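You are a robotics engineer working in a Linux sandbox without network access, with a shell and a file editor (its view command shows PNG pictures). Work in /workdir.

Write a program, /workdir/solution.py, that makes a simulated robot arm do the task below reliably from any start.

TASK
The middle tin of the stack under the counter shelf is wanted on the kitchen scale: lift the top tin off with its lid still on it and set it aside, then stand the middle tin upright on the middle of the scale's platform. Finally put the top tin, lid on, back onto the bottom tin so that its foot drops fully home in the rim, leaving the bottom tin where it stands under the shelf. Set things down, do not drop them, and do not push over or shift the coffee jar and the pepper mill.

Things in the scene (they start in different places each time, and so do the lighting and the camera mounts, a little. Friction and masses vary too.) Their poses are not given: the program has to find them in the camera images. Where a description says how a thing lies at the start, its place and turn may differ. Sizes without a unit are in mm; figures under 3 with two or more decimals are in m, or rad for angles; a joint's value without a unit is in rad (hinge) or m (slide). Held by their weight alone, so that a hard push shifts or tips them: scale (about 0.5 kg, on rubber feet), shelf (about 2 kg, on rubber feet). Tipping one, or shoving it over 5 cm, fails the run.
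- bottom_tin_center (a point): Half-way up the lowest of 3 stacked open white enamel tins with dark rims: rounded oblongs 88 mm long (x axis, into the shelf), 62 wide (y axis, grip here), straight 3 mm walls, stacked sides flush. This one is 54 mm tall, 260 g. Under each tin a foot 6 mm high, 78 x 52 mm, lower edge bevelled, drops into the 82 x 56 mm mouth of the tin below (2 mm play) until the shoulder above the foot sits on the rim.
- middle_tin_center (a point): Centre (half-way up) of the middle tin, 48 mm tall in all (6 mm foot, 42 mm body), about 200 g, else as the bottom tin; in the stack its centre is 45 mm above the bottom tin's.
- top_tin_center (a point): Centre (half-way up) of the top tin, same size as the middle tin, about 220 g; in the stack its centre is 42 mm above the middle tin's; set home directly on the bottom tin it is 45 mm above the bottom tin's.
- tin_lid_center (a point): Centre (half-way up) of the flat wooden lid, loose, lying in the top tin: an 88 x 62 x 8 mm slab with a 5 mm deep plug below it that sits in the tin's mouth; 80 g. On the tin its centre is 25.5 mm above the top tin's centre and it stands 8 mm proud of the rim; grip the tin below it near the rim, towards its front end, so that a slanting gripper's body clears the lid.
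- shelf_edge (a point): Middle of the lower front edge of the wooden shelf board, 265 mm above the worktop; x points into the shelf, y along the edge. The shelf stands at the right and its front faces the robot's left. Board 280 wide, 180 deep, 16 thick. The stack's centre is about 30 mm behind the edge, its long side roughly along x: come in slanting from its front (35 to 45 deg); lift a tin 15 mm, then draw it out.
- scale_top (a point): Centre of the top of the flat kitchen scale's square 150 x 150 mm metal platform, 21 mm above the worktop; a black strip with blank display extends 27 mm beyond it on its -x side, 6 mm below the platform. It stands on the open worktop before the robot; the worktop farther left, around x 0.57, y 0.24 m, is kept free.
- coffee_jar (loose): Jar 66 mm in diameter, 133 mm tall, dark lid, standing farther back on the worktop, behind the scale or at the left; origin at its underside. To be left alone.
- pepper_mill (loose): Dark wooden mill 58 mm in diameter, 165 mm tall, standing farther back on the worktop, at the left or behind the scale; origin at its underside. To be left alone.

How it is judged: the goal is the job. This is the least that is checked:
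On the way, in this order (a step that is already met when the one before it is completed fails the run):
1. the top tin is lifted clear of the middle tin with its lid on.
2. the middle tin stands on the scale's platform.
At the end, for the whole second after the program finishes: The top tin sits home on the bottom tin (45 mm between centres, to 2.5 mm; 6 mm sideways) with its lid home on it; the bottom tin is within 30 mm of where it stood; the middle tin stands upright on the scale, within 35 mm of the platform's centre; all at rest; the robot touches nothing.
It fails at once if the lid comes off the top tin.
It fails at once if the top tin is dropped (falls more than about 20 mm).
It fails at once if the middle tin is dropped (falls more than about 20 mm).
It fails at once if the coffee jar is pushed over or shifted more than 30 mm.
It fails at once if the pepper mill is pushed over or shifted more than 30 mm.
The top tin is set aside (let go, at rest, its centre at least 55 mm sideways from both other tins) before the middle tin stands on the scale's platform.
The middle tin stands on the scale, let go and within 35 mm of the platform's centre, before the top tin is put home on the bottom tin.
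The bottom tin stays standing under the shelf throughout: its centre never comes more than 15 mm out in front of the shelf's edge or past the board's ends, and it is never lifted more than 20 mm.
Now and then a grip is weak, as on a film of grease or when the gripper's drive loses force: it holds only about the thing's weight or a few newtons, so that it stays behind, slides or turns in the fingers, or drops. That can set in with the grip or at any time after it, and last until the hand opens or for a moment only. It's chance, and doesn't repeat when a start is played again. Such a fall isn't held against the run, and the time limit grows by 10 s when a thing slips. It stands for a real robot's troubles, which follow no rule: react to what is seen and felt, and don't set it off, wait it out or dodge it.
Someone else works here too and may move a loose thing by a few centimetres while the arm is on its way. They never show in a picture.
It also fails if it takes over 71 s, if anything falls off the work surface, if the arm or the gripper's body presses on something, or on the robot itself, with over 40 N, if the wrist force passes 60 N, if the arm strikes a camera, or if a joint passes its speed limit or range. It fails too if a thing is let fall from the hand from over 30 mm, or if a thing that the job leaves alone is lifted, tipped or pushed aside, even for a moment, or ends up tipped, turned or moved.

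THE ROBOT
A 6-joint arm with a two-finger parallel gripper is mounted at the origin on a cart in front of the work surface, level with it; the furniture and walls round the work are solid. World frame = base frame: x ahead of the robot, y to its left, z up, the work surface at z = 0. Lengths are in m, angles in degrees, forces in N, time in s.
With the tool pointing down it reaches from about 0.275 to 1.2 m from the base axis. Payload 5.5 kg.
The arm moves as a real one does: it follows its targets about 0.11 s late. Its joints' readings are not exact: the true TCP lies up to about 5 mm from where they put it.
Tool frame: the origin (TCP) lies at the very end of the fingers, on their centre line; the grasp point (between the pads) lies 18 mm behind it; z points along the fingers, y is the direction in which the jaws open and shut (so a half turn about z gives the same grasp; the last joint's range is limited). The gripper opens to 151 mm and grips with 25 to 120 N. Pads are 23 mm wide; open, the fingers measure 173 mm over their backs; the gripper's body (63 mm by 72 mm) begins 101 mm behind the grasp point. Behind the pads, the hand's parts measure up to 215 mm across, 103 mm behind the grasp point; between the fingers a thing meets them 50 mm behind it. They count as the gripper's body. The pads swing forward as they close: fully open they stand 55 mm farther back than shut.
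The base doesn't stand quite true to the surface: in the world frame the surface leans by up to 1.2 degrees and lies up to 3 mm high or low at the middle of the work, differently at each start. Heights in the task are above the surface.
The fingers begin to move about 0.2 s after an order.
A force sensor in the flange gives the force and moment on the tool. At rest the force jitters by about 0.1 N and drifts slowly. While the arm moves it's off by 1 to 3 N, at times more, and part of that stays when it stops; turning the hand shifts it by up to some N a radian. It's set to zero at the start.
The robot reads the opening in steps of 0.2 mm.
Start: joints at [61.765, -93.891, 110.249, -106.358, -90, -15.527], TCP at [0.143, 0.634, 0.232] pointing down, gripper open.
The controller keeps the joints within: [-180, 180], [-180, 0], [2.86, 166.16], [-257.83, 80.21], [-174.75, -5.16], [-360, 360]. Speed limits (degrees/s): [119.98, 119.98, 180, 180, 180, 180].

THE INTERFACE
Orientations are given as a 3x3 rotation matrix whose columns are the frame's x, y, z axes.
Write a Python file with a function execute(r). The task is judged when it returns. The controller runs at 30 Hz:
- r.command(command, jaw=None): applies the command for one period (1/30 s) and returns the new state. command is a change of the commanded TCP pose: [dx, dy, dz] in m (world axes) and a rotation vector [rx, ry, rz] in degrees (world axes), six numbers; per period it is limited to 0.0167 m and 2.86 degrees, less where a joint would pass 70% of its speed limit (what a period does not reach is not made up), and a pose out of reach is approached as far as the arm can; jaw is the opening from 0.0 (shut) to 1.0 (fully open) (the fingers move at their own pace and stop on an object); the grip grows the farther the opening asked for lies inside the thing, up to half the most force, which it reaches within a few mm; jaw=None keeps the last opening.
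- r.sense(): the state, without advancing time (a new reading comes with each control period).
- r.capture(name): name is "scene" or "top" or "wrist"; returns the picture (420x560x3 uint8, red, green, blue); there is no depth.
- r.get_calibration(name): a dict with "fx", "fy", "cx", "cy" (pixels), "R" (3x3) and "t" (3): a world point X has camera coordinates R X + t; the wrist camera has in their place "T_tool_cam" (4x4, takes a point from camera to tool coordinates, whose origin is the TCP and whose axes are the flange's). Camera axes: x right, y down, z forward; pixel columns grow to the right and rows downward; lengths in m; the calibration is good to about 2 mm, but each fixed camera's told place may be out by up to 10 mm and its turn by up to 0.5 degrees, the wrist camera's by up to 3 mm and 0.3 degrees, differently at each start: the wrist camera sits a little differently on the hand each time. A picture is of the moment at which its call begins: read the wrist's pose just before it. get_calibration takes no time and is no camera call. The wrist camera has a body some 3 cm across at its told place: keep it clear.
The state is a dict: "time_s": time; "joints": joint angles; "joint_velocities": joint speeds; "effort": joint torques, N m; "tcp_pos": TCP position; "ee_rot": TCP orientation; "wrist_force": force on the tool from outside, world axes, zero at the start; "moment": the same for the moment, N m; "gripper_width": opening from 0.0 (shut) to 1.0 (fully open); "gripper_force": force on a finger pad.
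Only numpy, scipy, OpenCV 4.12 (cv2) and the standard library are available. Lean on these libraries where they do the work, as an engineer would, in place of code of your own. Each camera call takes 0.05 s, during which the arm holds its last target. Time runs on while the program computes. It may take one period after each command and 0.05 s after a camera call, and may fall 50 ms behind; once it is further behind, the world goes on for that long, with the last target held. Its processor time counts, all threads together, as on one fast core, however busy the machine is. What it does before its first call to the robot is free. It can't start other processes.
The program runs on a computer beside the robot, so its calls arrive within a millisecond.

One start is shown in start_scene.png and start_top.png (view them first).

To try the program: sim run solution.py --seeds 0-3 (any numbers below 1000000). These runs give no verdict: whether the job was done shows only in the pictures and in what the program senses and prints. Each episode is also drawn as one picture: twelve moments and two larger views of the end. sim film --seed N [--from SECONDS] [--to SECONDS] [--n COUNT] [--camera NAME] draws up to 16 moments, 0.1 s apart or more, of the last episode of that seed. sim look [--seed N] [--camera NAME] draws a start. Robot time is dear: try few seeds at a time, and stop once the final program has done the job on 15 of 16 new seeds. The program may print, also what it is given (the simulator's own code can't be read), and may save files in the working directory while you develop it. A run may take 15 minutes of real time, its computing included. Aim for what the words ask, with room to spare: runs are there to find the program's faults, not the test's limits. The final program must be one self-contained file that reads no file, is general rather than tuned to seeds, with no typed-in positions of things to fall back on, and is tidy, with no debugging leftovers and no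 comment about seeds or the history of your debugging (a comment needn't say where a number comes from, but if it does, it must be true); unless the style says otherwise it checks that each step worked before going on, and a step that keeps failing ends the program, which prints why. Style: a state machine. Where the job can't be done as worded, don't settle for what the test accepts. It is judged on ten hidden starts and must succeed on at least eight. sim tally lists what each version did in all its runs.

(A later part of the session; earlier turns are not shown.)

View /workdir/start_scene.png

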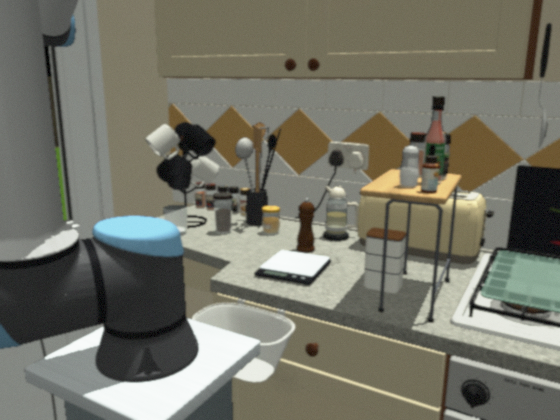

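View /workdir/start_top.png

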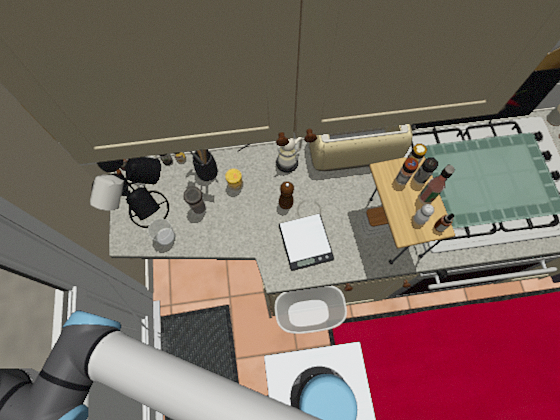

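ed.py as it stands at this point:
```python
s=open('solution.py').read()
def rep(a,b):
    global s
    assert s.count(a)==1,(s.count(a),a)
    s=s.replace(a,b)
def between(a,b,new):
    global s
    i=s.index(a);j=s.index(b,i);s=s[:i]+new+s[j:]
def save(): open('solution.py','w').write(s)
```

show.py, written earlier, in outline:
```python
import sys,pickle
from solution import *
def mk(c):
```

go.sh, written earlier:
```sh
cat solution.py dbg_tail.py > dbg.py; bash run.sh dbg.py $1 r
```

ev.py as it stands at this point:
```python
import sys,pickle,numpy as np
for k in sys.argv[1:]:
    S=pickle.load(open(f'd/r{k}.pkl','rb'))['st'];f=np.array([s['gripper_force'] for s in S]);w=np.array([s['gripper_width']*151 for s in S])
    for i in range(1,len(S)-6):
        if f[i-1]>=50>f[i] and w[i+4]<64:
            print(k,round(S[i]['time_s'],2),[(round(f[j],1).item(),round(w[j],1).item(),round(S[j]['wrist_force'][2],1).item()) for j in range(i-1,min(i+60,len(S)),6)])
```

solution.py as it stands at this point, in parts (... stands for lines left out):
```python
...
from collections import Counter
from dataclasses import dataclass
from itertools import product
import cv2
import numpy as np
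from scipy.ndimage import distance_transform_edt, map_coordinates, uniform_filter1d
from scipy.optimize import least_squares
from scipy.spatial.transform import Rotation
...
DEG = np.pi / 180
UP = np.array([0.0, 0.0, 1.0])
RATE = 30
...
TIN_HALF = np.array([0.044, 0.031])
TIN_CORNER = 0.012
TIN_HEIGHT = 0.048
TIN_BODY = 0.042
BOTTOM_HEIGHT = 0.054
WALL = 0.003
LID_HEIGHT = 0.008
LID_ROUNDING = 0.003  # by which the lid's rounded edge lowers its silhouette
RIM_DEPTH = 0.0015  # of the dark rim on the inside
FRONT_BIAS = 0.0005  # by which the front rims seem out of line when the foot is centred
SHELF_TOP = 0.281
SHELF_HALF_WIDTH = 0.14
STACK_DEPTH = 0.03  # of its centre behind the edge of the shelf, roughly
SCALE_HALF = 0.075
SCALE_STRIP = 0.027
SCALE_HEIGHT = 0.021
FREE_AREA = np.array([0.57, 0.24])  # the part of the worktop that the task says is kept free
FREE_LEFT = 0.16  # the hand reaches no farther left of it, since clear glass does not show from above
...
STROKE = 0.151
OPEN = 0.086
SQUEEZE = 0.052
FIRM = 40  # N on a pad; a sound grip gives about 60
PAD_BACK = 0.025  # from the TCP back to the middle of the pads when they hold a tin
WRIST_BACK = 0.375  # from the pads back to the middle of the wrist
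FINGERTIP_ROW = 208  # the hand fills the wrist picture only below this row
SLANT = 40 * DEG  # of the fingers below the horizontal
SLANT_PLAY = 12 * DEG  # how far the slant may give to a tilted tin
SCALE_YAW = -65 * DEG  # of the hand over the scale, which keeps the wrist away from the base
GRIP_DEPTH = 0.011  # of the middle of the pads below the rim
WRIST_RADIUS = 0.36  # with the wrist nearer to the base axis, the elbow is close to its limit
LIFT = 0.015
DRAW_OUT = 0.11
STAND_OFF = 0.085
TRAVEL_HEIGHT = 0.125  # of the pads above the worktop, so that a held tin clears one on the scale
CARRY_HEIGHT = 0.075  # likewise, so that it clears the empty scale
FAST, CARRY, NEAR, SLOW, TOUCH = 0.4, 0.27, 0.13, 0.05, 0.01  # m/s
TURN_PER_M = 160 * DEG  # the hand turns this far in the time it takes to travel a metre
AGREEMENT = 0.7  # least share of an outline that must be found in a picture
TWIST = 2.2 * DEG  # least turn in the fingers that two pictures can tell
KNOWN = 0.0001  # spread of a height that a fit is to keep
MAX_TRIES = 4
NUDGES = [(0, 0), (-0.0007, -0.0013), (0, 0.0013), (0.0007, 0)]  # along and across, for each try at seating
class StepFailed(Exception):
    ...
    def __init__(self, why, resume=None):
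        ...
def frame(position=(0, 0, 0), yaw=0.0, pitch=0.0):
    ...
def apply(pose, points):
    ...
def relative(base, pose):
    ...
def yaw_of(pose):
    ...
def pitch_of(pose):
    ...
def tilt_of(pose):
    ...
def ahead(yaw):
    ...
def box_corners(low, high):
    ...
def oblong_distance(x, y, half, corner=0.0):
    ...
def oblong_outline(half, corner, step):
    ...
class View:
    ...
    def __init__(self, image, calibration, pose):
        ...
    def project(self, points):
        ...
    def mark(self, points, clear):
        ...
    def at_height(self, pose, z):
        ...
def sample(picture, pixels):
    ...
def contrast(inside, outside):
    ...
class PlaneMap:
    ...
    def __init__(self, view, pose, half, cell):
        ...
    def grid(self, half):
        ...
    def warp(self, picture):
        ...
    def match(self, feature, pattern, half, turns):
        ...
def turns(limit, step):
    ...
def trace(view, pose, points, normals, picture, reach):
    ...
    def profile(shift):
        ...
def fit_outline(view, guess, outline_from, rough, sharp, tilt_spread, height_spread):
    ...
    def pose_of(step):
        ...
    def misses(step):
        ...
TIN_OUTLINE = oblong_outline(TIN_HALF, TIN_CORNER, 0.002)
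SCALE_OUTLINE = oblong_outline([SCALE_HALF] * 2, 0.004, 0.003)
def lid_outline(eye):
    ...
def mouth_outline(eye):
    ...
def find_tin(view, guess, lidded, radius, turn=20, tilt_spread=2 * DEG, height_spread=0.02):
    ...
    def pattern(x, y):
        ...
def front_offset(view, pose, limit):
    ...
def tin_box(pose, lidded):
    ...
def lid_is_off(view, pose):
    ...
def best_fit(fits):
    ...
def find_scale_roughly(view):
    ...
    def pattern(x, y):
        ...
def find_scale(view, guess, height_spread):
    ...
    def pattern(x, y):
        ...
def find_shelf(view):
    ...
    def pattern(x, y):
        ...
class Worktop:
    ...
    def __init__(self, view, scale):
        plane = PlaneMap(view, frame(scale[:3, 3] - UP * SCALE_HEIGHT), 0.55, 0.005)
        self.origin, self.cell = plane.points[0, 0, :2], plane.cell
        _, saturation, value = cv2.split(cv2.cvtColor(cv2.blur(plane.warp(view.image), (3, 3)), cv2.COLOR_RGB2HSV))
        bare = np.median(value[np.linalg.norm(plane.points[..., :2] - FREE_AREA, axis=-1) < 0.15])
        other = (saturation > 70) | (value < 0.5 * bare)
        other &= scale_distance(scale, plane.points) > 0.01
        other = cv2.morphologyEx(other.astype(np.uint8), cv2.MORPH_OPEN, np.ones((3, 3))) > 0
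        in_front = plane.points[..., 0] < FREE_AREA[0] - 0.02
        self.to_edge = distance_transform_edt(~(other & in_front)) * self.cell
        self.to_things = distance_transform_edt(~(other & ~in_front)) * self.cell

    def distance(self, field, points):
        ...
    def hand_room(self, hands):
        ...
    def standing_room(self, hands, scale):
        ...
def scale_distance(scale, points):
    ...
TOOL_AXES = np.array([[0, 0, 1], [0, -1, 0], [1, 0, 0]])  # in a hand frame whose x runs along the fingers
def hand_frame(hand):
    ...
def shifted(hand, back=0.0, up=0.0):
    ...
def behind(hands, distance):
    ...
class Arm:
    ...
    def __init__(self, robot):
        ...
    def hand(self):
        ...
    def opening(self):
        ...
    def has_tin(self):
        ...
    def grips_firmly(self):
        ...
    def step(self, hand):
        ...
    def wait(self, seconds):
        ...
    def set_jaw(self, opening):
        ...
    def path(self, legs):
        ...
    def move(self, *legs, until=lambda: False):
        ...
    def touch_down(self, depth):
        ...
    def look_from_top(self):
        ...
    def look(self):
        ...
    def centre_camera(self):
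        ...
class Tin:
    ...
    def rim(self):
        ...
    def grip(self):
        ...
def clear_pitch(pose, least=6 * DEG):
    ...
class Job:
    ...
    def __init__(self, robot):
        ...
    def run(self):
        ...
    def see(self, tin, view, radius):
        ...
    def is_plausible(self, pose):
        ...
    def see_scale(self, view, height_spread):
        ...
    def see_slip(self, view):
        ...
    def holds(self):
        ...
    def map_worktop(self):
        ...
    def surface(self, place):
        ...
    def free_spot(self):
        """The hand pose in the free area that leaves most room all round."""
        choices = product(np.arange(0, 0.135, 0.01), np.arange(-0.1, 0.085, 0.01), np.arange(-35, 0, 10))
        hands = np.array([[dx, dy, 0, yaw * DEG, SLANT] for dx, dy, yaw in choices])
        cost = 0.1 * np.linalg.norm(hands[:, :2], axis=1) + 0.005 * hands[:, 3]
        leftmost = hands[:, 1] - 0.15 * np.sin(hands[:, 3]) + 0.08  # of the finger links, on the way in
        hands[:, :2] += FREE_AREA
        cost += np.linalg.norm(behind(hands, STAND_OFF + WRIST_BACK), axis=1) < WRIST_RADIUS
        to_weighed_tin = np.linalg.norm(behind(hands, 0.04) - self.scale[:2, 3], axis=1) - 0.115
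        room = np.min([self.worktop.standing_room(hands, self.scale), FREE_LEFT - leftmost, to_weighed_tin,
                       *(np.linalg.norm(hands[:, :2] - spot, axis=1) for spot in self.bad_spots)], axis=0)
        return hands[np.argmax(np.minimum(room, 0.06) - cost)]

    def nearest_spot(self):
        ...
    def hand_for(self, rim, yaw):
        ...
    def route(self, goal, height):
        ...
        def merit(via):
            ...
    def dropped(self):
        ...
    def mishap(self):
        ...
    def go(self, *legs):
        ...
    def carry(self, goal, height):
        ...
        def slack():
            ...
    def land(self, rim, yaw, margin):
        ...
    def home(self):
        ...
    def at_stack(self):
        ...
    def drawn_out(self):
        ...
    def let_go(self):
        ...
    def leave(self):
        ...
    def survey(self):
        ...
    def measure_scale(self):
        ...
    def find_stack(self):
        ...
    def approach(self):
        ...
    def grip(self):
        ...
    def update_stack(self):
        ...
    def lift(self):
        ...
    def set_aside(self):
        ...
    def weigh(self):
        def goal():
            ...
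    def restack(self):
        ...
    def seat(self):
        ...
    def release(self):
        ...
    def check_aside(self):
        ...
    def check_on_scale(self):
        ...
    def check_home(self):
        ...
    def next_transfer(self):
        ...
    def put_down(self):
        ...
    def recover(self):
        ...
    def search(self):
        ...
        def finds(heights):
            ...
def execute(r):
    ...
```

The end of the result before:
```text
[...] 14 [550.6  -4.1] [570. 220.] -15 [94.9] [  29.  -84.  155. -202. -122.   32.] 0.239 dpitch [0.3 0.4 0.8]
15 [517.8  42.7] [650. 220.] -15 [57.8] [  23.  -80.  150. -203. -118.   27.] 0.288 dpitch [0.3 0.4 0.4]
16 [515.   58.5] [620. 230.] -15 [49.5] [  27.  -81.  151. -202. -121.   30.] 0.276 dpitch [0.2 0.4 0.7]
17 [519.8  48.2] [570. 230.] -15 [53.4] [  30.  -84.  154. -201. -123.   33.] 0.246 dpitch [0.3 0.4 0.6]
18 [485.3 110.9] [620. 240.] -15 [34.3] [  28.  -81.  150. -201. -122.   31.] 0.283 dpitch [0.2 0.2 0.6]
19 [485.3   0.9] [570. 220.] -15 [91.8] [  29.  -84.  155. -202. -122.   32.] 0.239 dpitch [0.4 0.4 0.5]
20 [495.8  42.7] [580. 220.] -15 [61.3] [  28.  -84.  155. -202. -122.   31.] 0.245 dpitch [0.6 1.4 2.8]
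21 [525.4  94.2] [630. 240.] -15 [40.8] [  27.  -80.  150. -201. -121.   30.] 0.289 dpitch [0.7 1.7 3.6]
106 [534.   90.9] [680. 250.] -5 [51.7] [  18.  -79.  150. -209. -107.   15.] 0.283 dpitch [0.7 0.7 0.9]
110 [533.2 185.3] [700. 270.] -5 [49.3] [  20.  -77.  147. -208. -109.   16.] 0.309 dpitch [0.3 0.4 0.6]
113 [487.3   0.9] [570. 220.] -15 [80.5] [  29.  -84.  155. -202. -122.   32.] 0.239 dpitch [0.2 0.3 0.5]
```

```bash
cd /workdir; python3 - <<'E'
from ed import *
rep('STAND_OFF + WRIST_BACK), axis','STAND_OFF + WRIST_BACK * np.cos(SLANT)), axis');rep('WRIST_RADIUS = 0.36 ','WRIST_RADIUS = 0.38 ')
between('        bare = np.median','        other &= scale','''        bare = np.linalg.norm(plane.points[..., :2] - FREE_AREA, axis=-1) < 0.15
        other = (saturation > np.median(saturation[bare]) + 28) | (value < 0.5 * np.median(value[bare]))
''')
save()
E
python3 - <<'E'
from show import *
I=[]
for k in [*range(1,13),106,110,21,18]:
    C=pickle.load(open(f'd/r{k}.pkl','rb'))['calls'];v=mk(C[1]);j=Job.__new__(Job);j.scale=C[0][7][0];j.bad_spots=[]
    if k<12: v.image=pickle.load(open(f'd/start{k}.pkl','rb'))['top'][0]
    else: v.image=np.where(v.clear[...,None]>0,v.image,np.median(v.image[200:230,230:270].reshape(-1,3),0).astype('u1'))
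    w=j.worktop=Worktop(v,j.scale);h=j.free_spot();m=PlaneMap(v,frame([.62,.22,0]),.3,.0015);im=m.warp(v.image)[...,::-1].copy();P=m.points.reshape(-1,3)
    d=w.distance(w.to_things,P[:,:2]).reshape(im.shape[:2]);im[(d>.001)&(d<.003)]=(0,0,255)
    q=apply(np.linalg.inv(frame(h[:3],h[3])),m.points)
    for c,hh in ((.006,TIN_HALF),(-.09,(.06,.075)),(0,(.02,.054))): im[abs(oblong_distance(q[...,0]-c,q[...,1],hh))<.001]=(0,255,0)
    I.append(im[::-1,::-1][30:-30])
cv2.imwrite('m.png',np.vstack([np.hstack(I[i:i+4]) for i in range(0,16,4)]))
E
```

View /workdir/m.png

```bash
cd /workdir; for k in 100 106 110; do bash go.sh $k-$k | grep -v drawn; done; sim tally | tail -2; python3 show.py 100 12 40 | grep True
```

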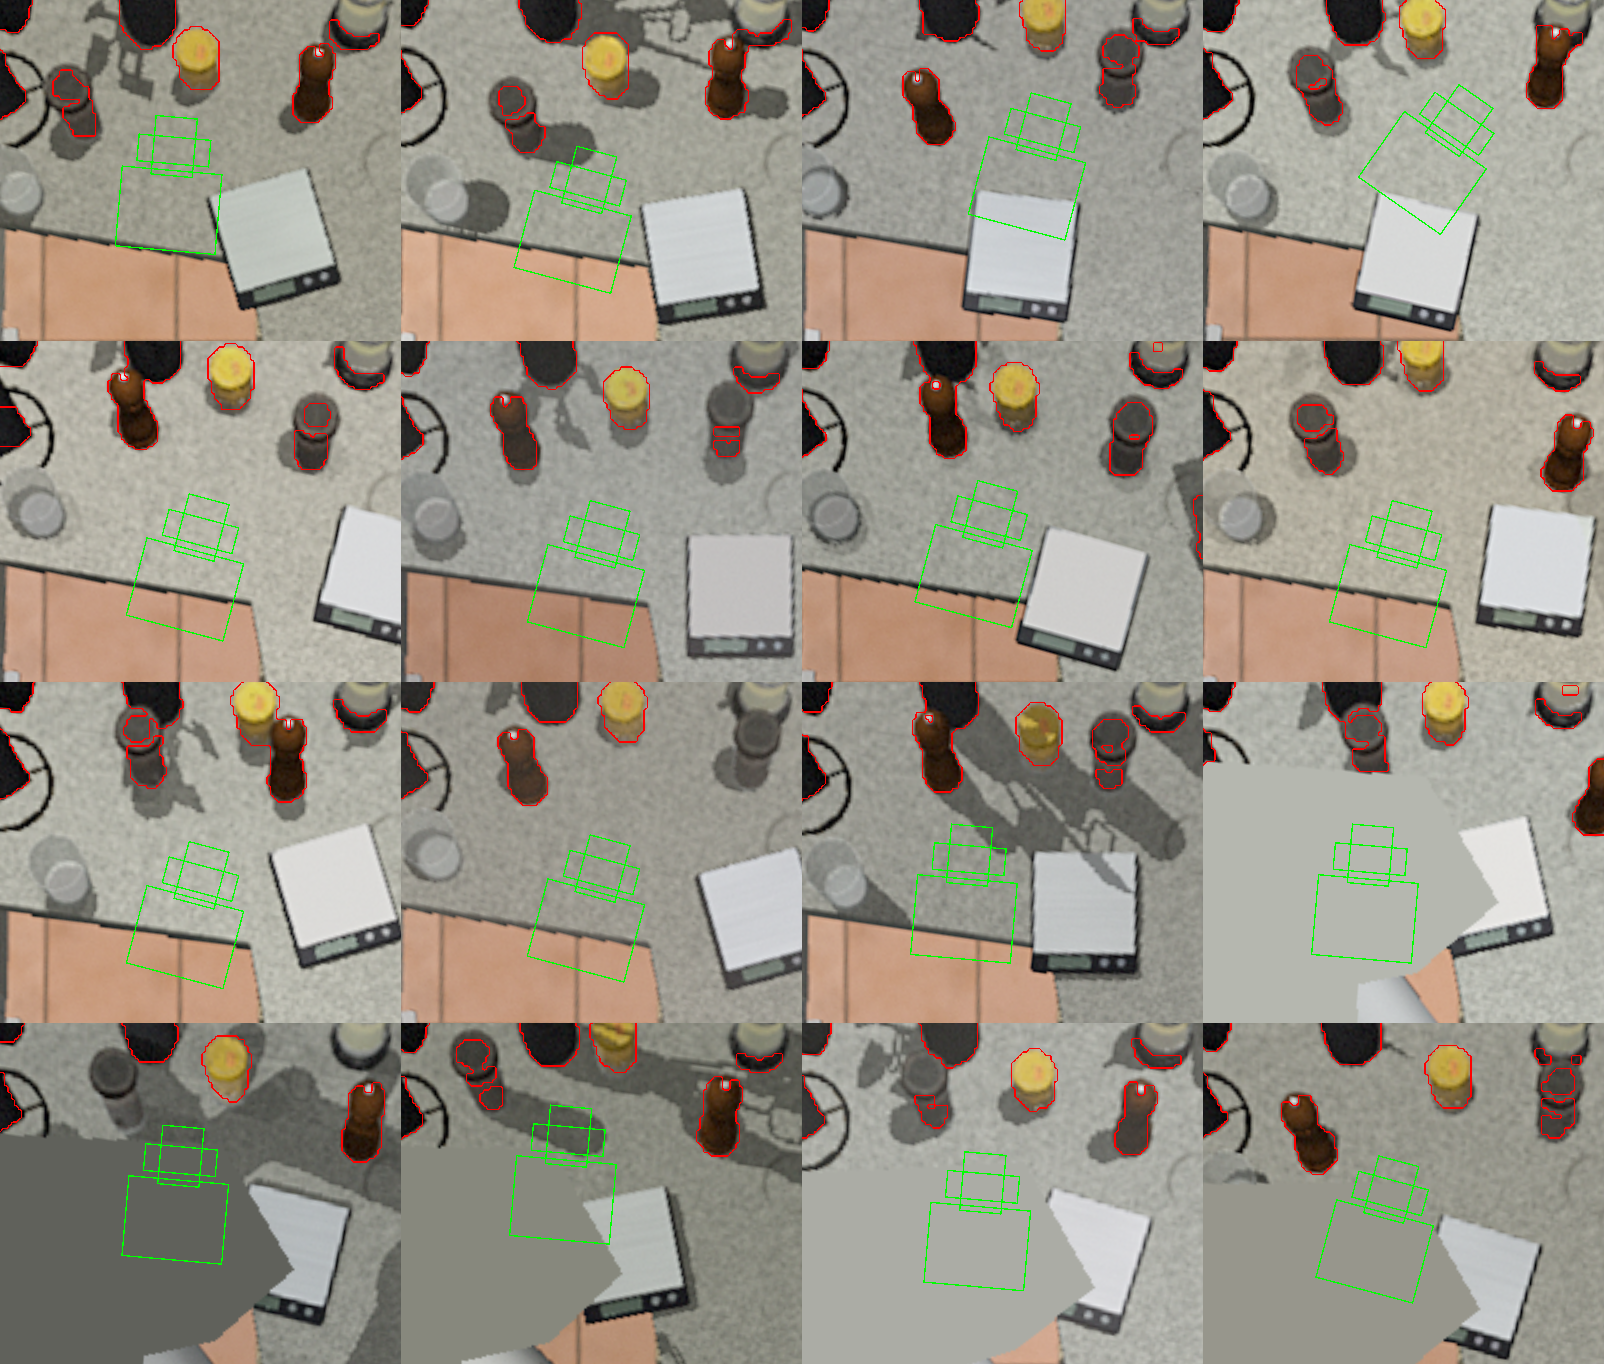

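```text
seed 100: ran (50.46 s, 0.06 s of it while the program computed)
  peaks (forces smoothed over 0.04 s; joint_speed as a share of its limit): {'wrist_N': 7.53, 'joint_speed': 0.33}
  printed:
    H 0.0
    H 0.8
    fo 0.6
    fo 0.2
    H 0.6
    END dz 1.5 xy [0.7 0.4] scale [-0.5  0.9 48.8]
    Done: the middle tin is on the scale and the top tin is home on the bottom tin.
    mount 0.0045
1 run
seed 106: ran (51.57 s)
  peaks (forces smoothed over 0.04 s; joint_speed as a share of its limit): {'wrist_N': 5.93, 'joint_speed': 0.3}
  printed:
    H 1.6
    H -0.5
    fo 0.0
    fo -0.4
    H 1.6
    END dz 1.2 xy [1.2 0.7] scale [ 0.4  1.8 47.6]
    Done: the middle tin is on the scale and the top tin is home on the bottom tin.
    mount 0.0043
1 run
seed 110: ran (53.7 s)
  peaks (forces smoothed over 0.04 s; joint_speed as a share of its limit): {'wrist_N': 7.51, 'joint_speed': 0.34}
  printed:
    H 1.0
    H -1.9
    41.0 s, lift: the top tin slips in the fingers; trying again
    fo -0.6
    fo 0.0
    H 1.2
    END dz -0.1 xy [-0.   1.1] scale [-0.4 -0.2 46.1]
    Done: the middle tin is on the scale and the top tin is home on the bottom tin.
    mount 0.0044
1 run
version 15, dbg.py: 3 runs, on seeds 100,106,110; peak wrist force 8 N, highest fall 0 mm, largest shift of a thing to be left alone 0 mm
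The program as it stands hasn't run.
14 14.0 find_tin True 0.97 [639.  299.9  82.9] [-5.   0.1 -0.5] rel [ 4.4 -0.  12.9] [-3.3  2.1 -5.6] 64 61.1
15 16.7 find_tin True 0.99 [639.4 300.   47.1] [-4.9 -0.1 -0.3] rel [ 4.4 -0.  12.7] [-3.5  2.2 -1.5] 64 61.1
16 18.7 find_tin True 0.85 [640.5 299.5  45.8] [-4.8  0.2  0. ] rel [ 90.5  -0.4 -48.6] [-3.3  2.3 -2.7] 0 86.1
30 36.8 find_tin True 0.84 [640.7 299.5  45.6] [-4.8  0.1 -0. ] rel [ 91.6   0.1 -39.5] [-3.3  1.9 -2.1] 0 86.1
32 38.2 find_tin True 0.99 [638.8 300.   46.4] [-4.8  0.  -0.5] rel [ 4.5  0.3 11.3] [-3.3  2.5 -2.1] 0 86.1
34 38.9 find_tin True 0.97 [639.2 299.7  46.8] [-5.   0.5 -0.3] rel [ 4.8 -0.  11.4] [-3.8  2.5  0.4] 65 61.1
35 39.6 find_tin True 0.96 [638.5 299.6  49.2] [-5.   0.3 -0.4] rel [ 4.6 -0.  11.5] [-3.8  2.6 -5.8] 65 61.1
```

```bash
cd /workdir; python3 - <<'E'
from show import *
I=[]
ims=[pickle.load(open(f'd/start{k}.pkl','rb'))['top'][0] for k in (1,2,3,6,9,10,11)]+[cv2.imread(f.strip())[...,::-1].copy() for i,f in enumerate(open('looks.txt')) if i in (0,2,4,6,10,11,12,15)]
for im in ims:
    a=cv2.blur(im[140:290,130:350].astype('f'),(5,5));r=(a[...,0]-a[...,1])/(a[...,1]+20);v=a.max(2)
    r-=np.median(r[50:110,60:140]);o=im[140:290,130:350,::-1].copy()
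    o[r>.03]=(0,255,255);o[r>.045]=(0,0,255);o[(v<.5*np.median(v[50:110,60:140]))&(r<=.03)]=(255,0,0)
    I.append(cv2.resize(o,None,fx=2,fy=2,interpolation=0))
C=pickle.load(open('d/r100.pkl','rb'))['calls'];I.append(C[16][2][:300,60:500,::-1])
cv2.imwrite('m.png',np.vstack([np.hstack(I[i:i+4]) for i in range(0,16,4)]))
E
```

View /workdir/m.png

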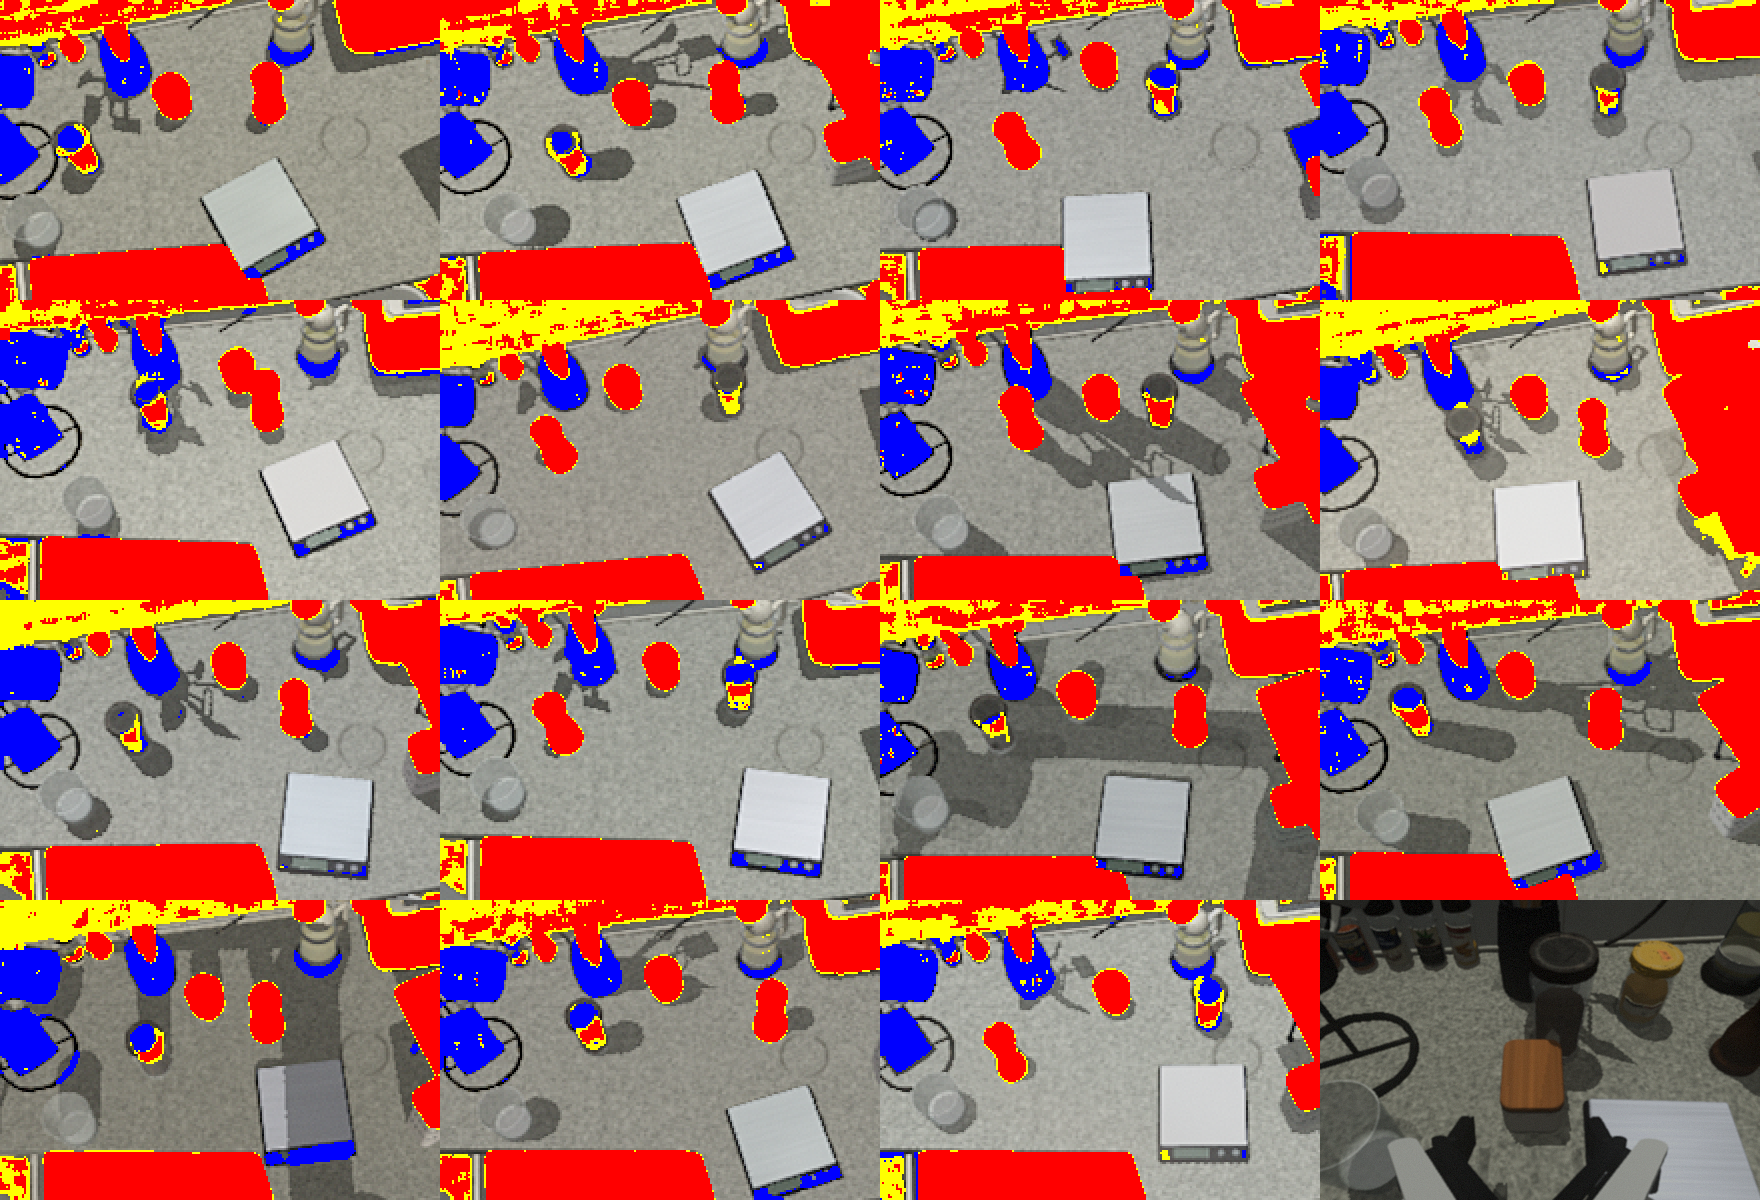

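```bash
cd /workdir; python3 - <<'E'
from ed import *
between('        _, saturation, value =','        other &= scale','''        red, green, _ = cv2.split(plane.warp(cv2.blur(view.image.astype(np.float32), (5, 5))))
        redness = (red - green) / (green + 20)
        bare = np.linalg.norm(plane.points[..., :2] - FREE_AREA, axis=-1) < 0.15
        other = (redness > np.median(redness[bare]) + 0.02) | (green < 0.45 * np.median(green[bare]))
''')
rep('(other & ~in_front)) * self.cell','(other & ~in_front)) * self.cell - 0.005  # less unseen glass')
save()
E
bash go.sh 100-100 | grep -v drawn; python3 show.py 100 12 40 | grep True | head -4; awk 'length>120' solution.py
```

View /workdir/m.png

```text
seed 100: ran (50.4 s)
  peaks (forces smoothed over 0.04 s; joint_speed as a share of its limit): {'wrist_N': 7.53, 'joint_speed': 0.33}
  printed:
    H 0.0
    H 0.8
    fo 0.6
    fo 0.2
    H 0.6
    END dz 1.5 xy [0.7 0.4] scale [-0.5  0.9 48.8]
    Done: the middle tin is on the scale and the top tin is home on the bottom tin.
    mount 0.0045
1 run
14 14.0 find_tin True 0.97 [639.  299.9  82.9] [-5.   0.1 -0.5] rel [ 4.4 -0.  12.9] [-3.3  2.1 -5.6] 64 61.1
15 16.7 find_tin True 0.99 [639.4 300.   47.1] [-4.9 -0.1 -0.3] rel [ 4.4 -0.  12.7] [-3.5  2.2 -1.5] 64 61.1
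16 18.7 find_tin True 0.85 [640.5 299.5  45.8] [-4.8  0.2  0. ] rel [ 90.5  -0.4 -48.6] [-3.3  2.3 -2.7] 0 86.1
30 36.8 find_tin True 0.84 [640.7 299.5  45.6] [-4.8  0.1 -0. ] rel [ 91.6   0.1 -39.5] [-3.3  1.9 -2.1] 0 86.1
```

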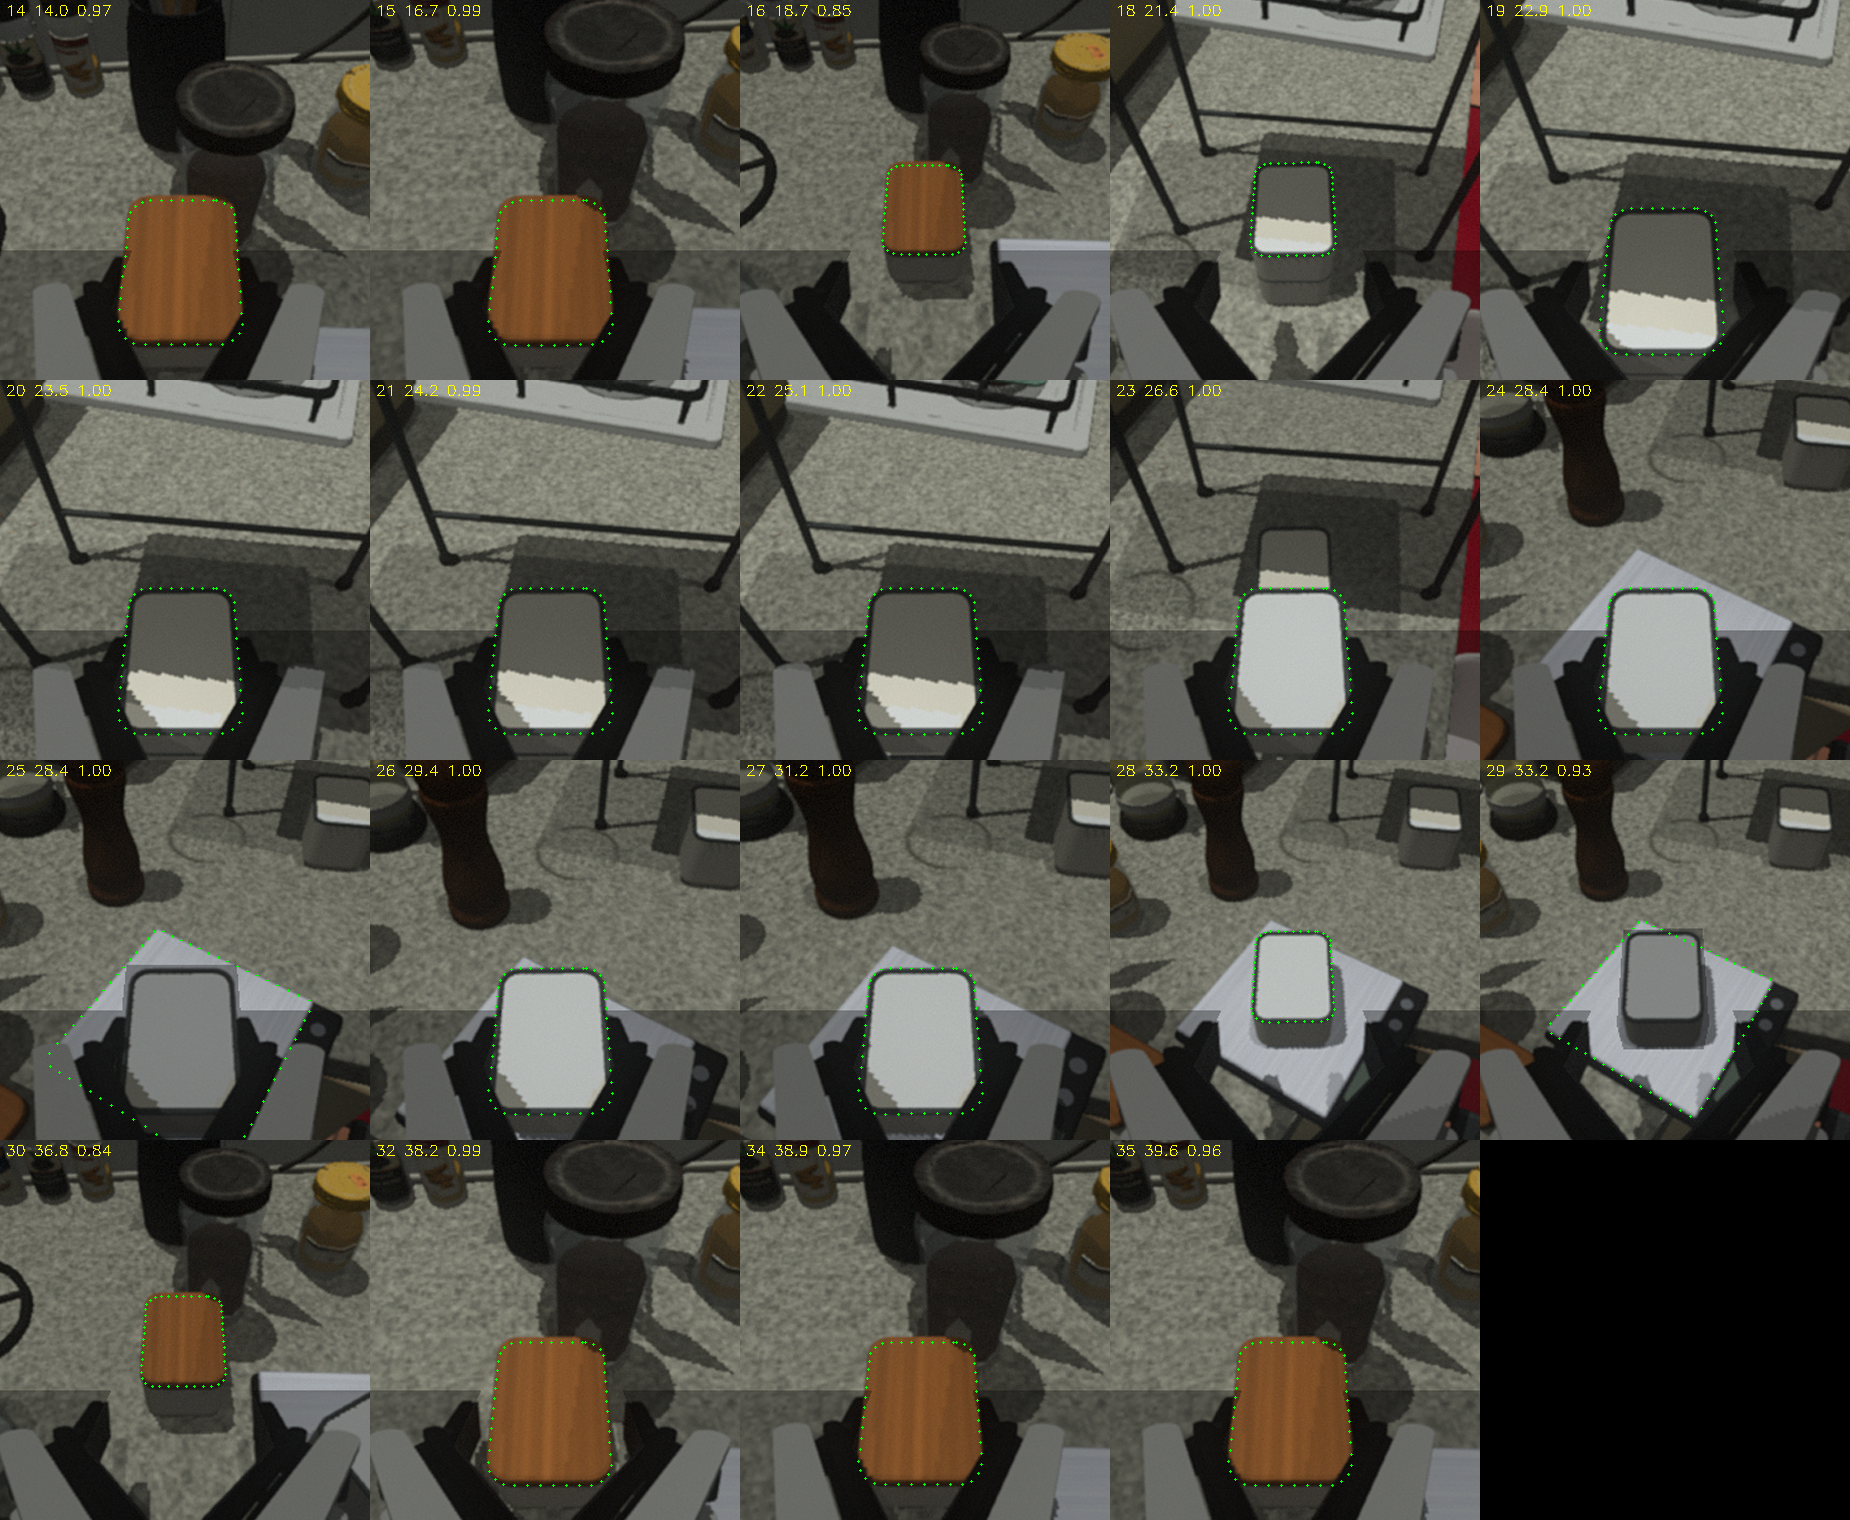

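```bash
cd /workdir; sim run solution.py --seeds 200-215 > final.log; grep -v drawn final.log; sim tally | tail -2; python3 -c "
import cv2,numpy as np,re
F=re.findall(r'picture: (\S+)',open('final.log').read())
I=[cv2.imread(f) for f in F];I=[np.hstack([cv2.resize(i[810:960,235:355],(200,250),interpolation=cv2.INTER_CUBIC),cv2.resize(i[530:630,1000:1110],(275,250),interpolation=cv2.INTER_CUBIC)]) for i in I]
cv2.imwrite('m.png',np.vstack([np.hstack(I[i:i+4]) for i in range(0,16,4)]))"
```

View /workdir/m.png

```text
seed 200: ran (54.78 s)
  peaks (forces smoothed over 0.04 s; joint_speed as a share of its limit): {'wrist_N': 7.06, 'joint_speed': 0.34}
  printed:
    39.5 s, lift: the top tin slips in the fingers; trying again
    42.4 s, lift: the top tin slips in the fingers; trying again
    Done: the middle tin is on the scale and the top tin is home on the bottom tin.
seed 201: ran (48.27 s)
  peaks (forces smoothed over 0.04 s; joint_speed as a share of its limit): {'wrist_N': 6.22, 'joint_speed': 0.3}
  printed:
    Done: the middle tin is on the scale and the top tin is home on the bottom tin.
seed 202: ran (52.6 s)
  peaks (forces smoothed over 0.04 s; joint_speed as a share of its limit): {'wrist_N': 5.99, 'joint_speed': 0.3}
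  printed:
    40.1 s, lift: the top tin slips in the fingers; trying again
    Done: the middle tin is on the scale and the top tin is home on the bottom tin.
seed 203: ran (51.15 s)
  peaks (forces smoothed over 0.04 s; joint_speed as a share of its limit): {'wrist_N': 8.48, 'joint_speed': 0.45}; upsets: ['scale was moved 23 mm at 4.2 s']
  printed:
    Done: the middle tin is on the scale and the top tin is home on the bottom tin.
seed 204: ran (51.33 s)
  peaks (forces smoothed over 0.04 s; joint_speed as a share of its limit): {'wrist_N': 5.43, 'joint_speed': 0.34}
  printed:
    Done: the middle tin is on the scale and the top tin is home on the bottom tin.
seed 205: ran (53.63 s)
  peaks (forces smoothed over 0.04 s; joint_speed as a share of its limit): {'wrist_N': 5.76, 'joint_speed': 0.31}; upsets: ['scale was moved 21 mm at 3.9 s']
  printed:
    10.1 s, lift: the top tin slips in the fingers; trying again
    Done: the middle tin is on the scale and the top tin is home on the bottom tin.
seed 206: ran (61.35 s)
  peaks (forces smoothed over 0.04 s; joint_speed as a share of its limit): {'wrist_N': 5.28, 'joint_speed': 0.36}; upsets: ['scale was moved 22 mm at 4.3 s']
  printed:
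    41.7 s, restack: the grip on the top tin went slack; trying again
    Done: the middle tin is on the scale and the top tin is home on the bottom tin.
seed 207: ran (49.77 s)
  peaks (forces smoothed over 0.04 s; joint_speed as a share of its limit): {'wrist_N': 7.06, 'joint_speed': 0.31}; upsets: ['scale was moved 16 mm at 2.6 s']
  printed:
    Done: the middle tin is on the scale and the top tin is home on the bottom tin.
seed 208: ran (53.65 s)
  peaks (forces smoothed over 0.04 s; joint_speed as a share of its limit): {'wrist_N': 7.02, 'joint_speed': 0.36}
  printed:
    10.1 s, lift: the top tin slips in the fingers; trying again
    41.1 s, lift: the top tin slips in the fingers; trying again
    Done: the middle tin is on the scale and the top tin is home on the bottom tin.
seed 209: ran (51.27 s)
  peaks (forces smoothed over 0.04 s; joint_speed as a share of its limit): {'wrist_N': 8.36, 'joint_speed': 0.37}
  printed:
    Done: the middle tin is on the scale and the top tin is home on the bottom tin.
seed 210: ran (48.3 s)
  peaks (forces smoothed over 0.04 s; joint_speed as a share of its limit): {'wrist_N': 7.44, 'joint_speed': 0.28}; upsets: ['scale was moved 23 mm at 3.9 s']
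  printed:
    Done: the middle tin is on the scale and the top tin is home on the bottom tin.
seed 211: ran (51.25 s)
  peaks (forces smoothed over 0.04 s; joint_speed as a share of its limit): {'wrist_N': 5.91, 'joint_speed': 0.35}; upsets: ['scale was moved 22 mm at 4.1 s']
  printed:
    Done: the middle tin is on the scale and the top tin is home on the bottom tin.
seed 212: ran (48.42 s, 0.05 s of it while the program computed)
  peaks (forces smoothed over 0.04 s; joint_speed as a share of its limit): {'wrist_N': 7.07, 'joint_speed': 0.25}
  printed:
    Done: the middle tin is on the scale and the top tin is home on the bottom tin.
seed 213: ran (48.93 s)
  peaks (forces smoothed over 0.04 s; joint_speed as a share of its limit): {'wrist_N': 6.61, 'joint_speed': 0.33}
  printed:
    Done: the middle tin is on the scale and the top tin is home on the bottom tin.
seed 214: ran (48.63 s)
  peaks (forces smoothed over 0.04 s; joint_speed as a share of its limit): {'wrist_N': 5.24, 'joint_speed': 0.39}; upsets: ['scale was moved 24 mm at 2.9 s']
  printed:
    Done: the middle tin is on the scale and the top tin is home on the bottom tin.
seed 215: ran (55.5 s)
  peaks (forces smoothed over 0.04 s; joint_speed as a share of its limit): {'wrist_N': 5.91, 'joint_speed': 0.38}; upsets: ['scale was moved 25 mm at 2.8 s']
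  printed:
    10.8 s, lift: the top tin slips in the fingers; trying again
    13.8 s, lift: the top tin slips in the fingers; trying again
    Done: the middle tin is on the scale and the top tin is home on the bottom tin.
16 run
version 16, dbg.py: 1 runs, on seeds 100; peak wrist force 8 N, highest fall 0 mm, largest shift of a thing to be left alone 0 mm
version 17, solution.py as it stands: 16 runs, on seeds 200-215; peak wrist force 8 N, highest fall 0 mm, largest shift of a thing to be left alone 0 mm
```

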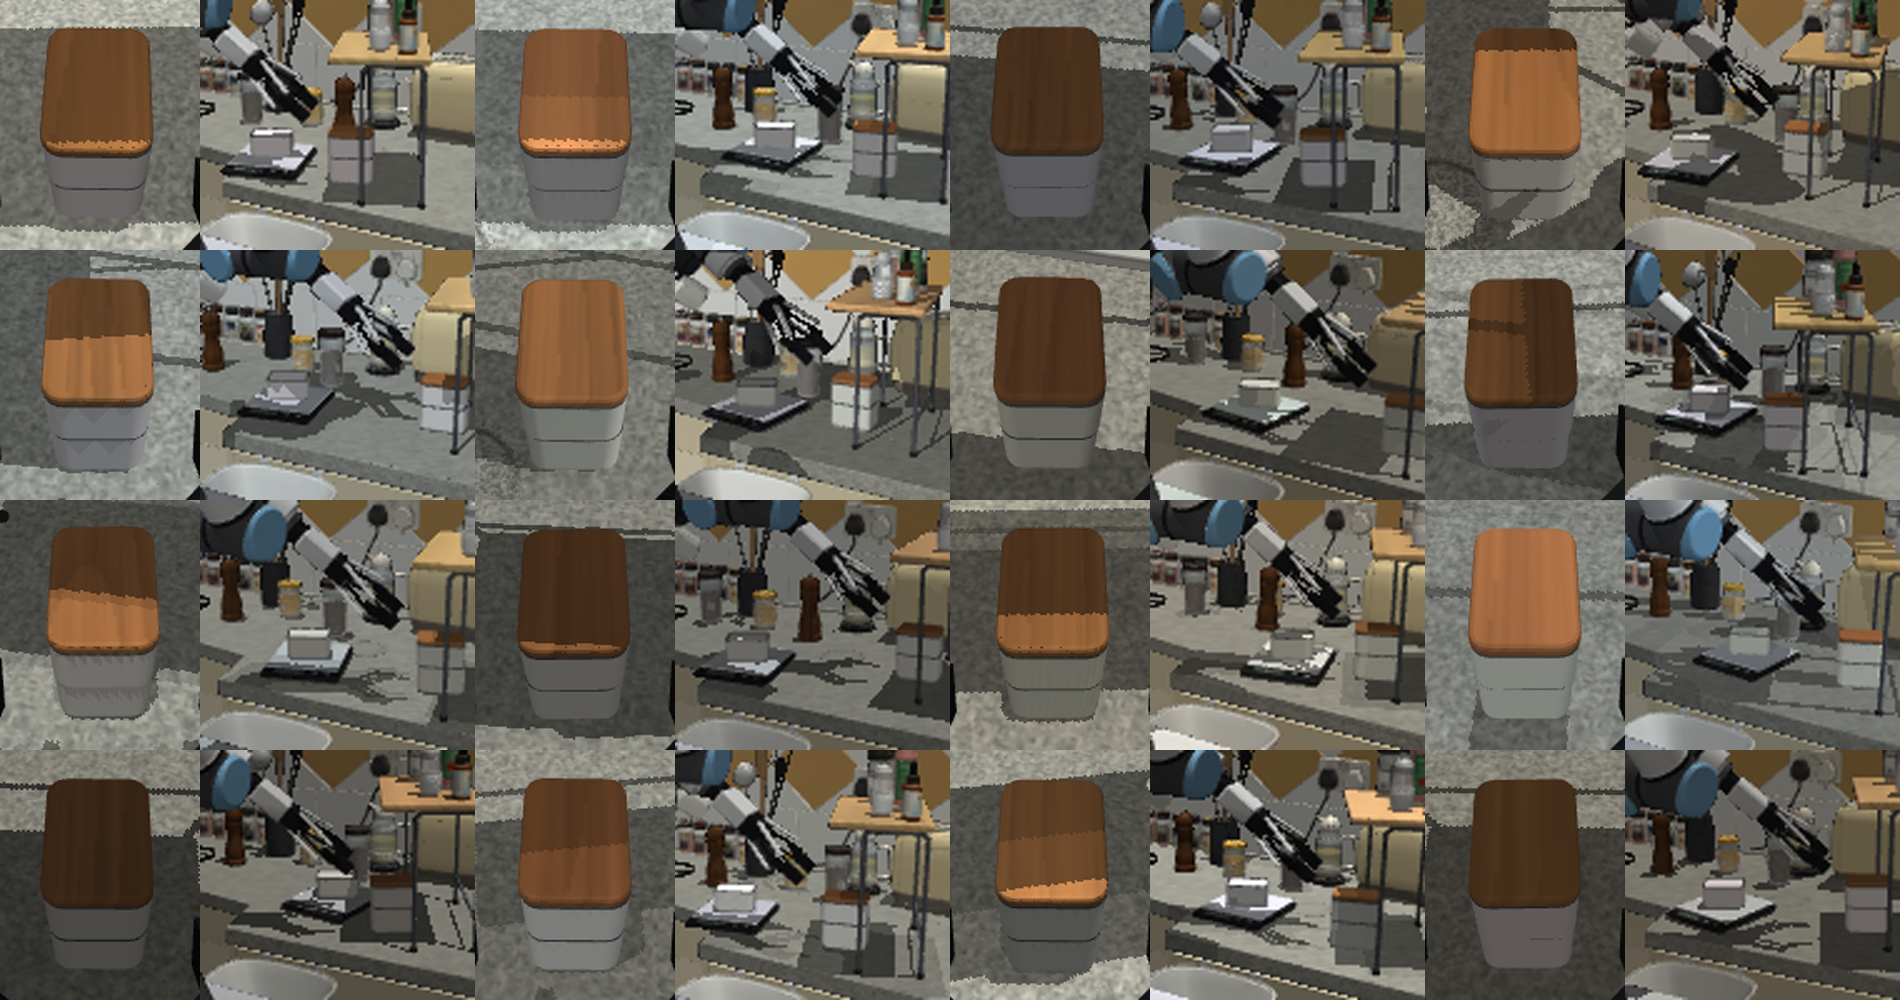

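```bash
cd /workdir; grep -nE 'print\(|open\(|pickle|seed' solution.py; wc -l solution.py; python3 - <<'E'
import re
s=open('solution.py').read()
print('unused:',[n for n in set(re.findall(r'def (\w+)',s)+re.findall(r'^([A-Z_]+) =',s,re.M)) if len(re.findall(r'\b'+n+r'\b',s))<2])
E
```

```text
604:                    print(f"Stopped in {state.__name__}: {failure}")
606:                print(f"{self.arm.state['time_s']:.1f} s, {state.__name__}: {failure}; trying again")
608:        print("Done: the middle tin is on the scale and the top tin is home on the bottom tin.")
1045 solution.py
unused: ['execute']
```

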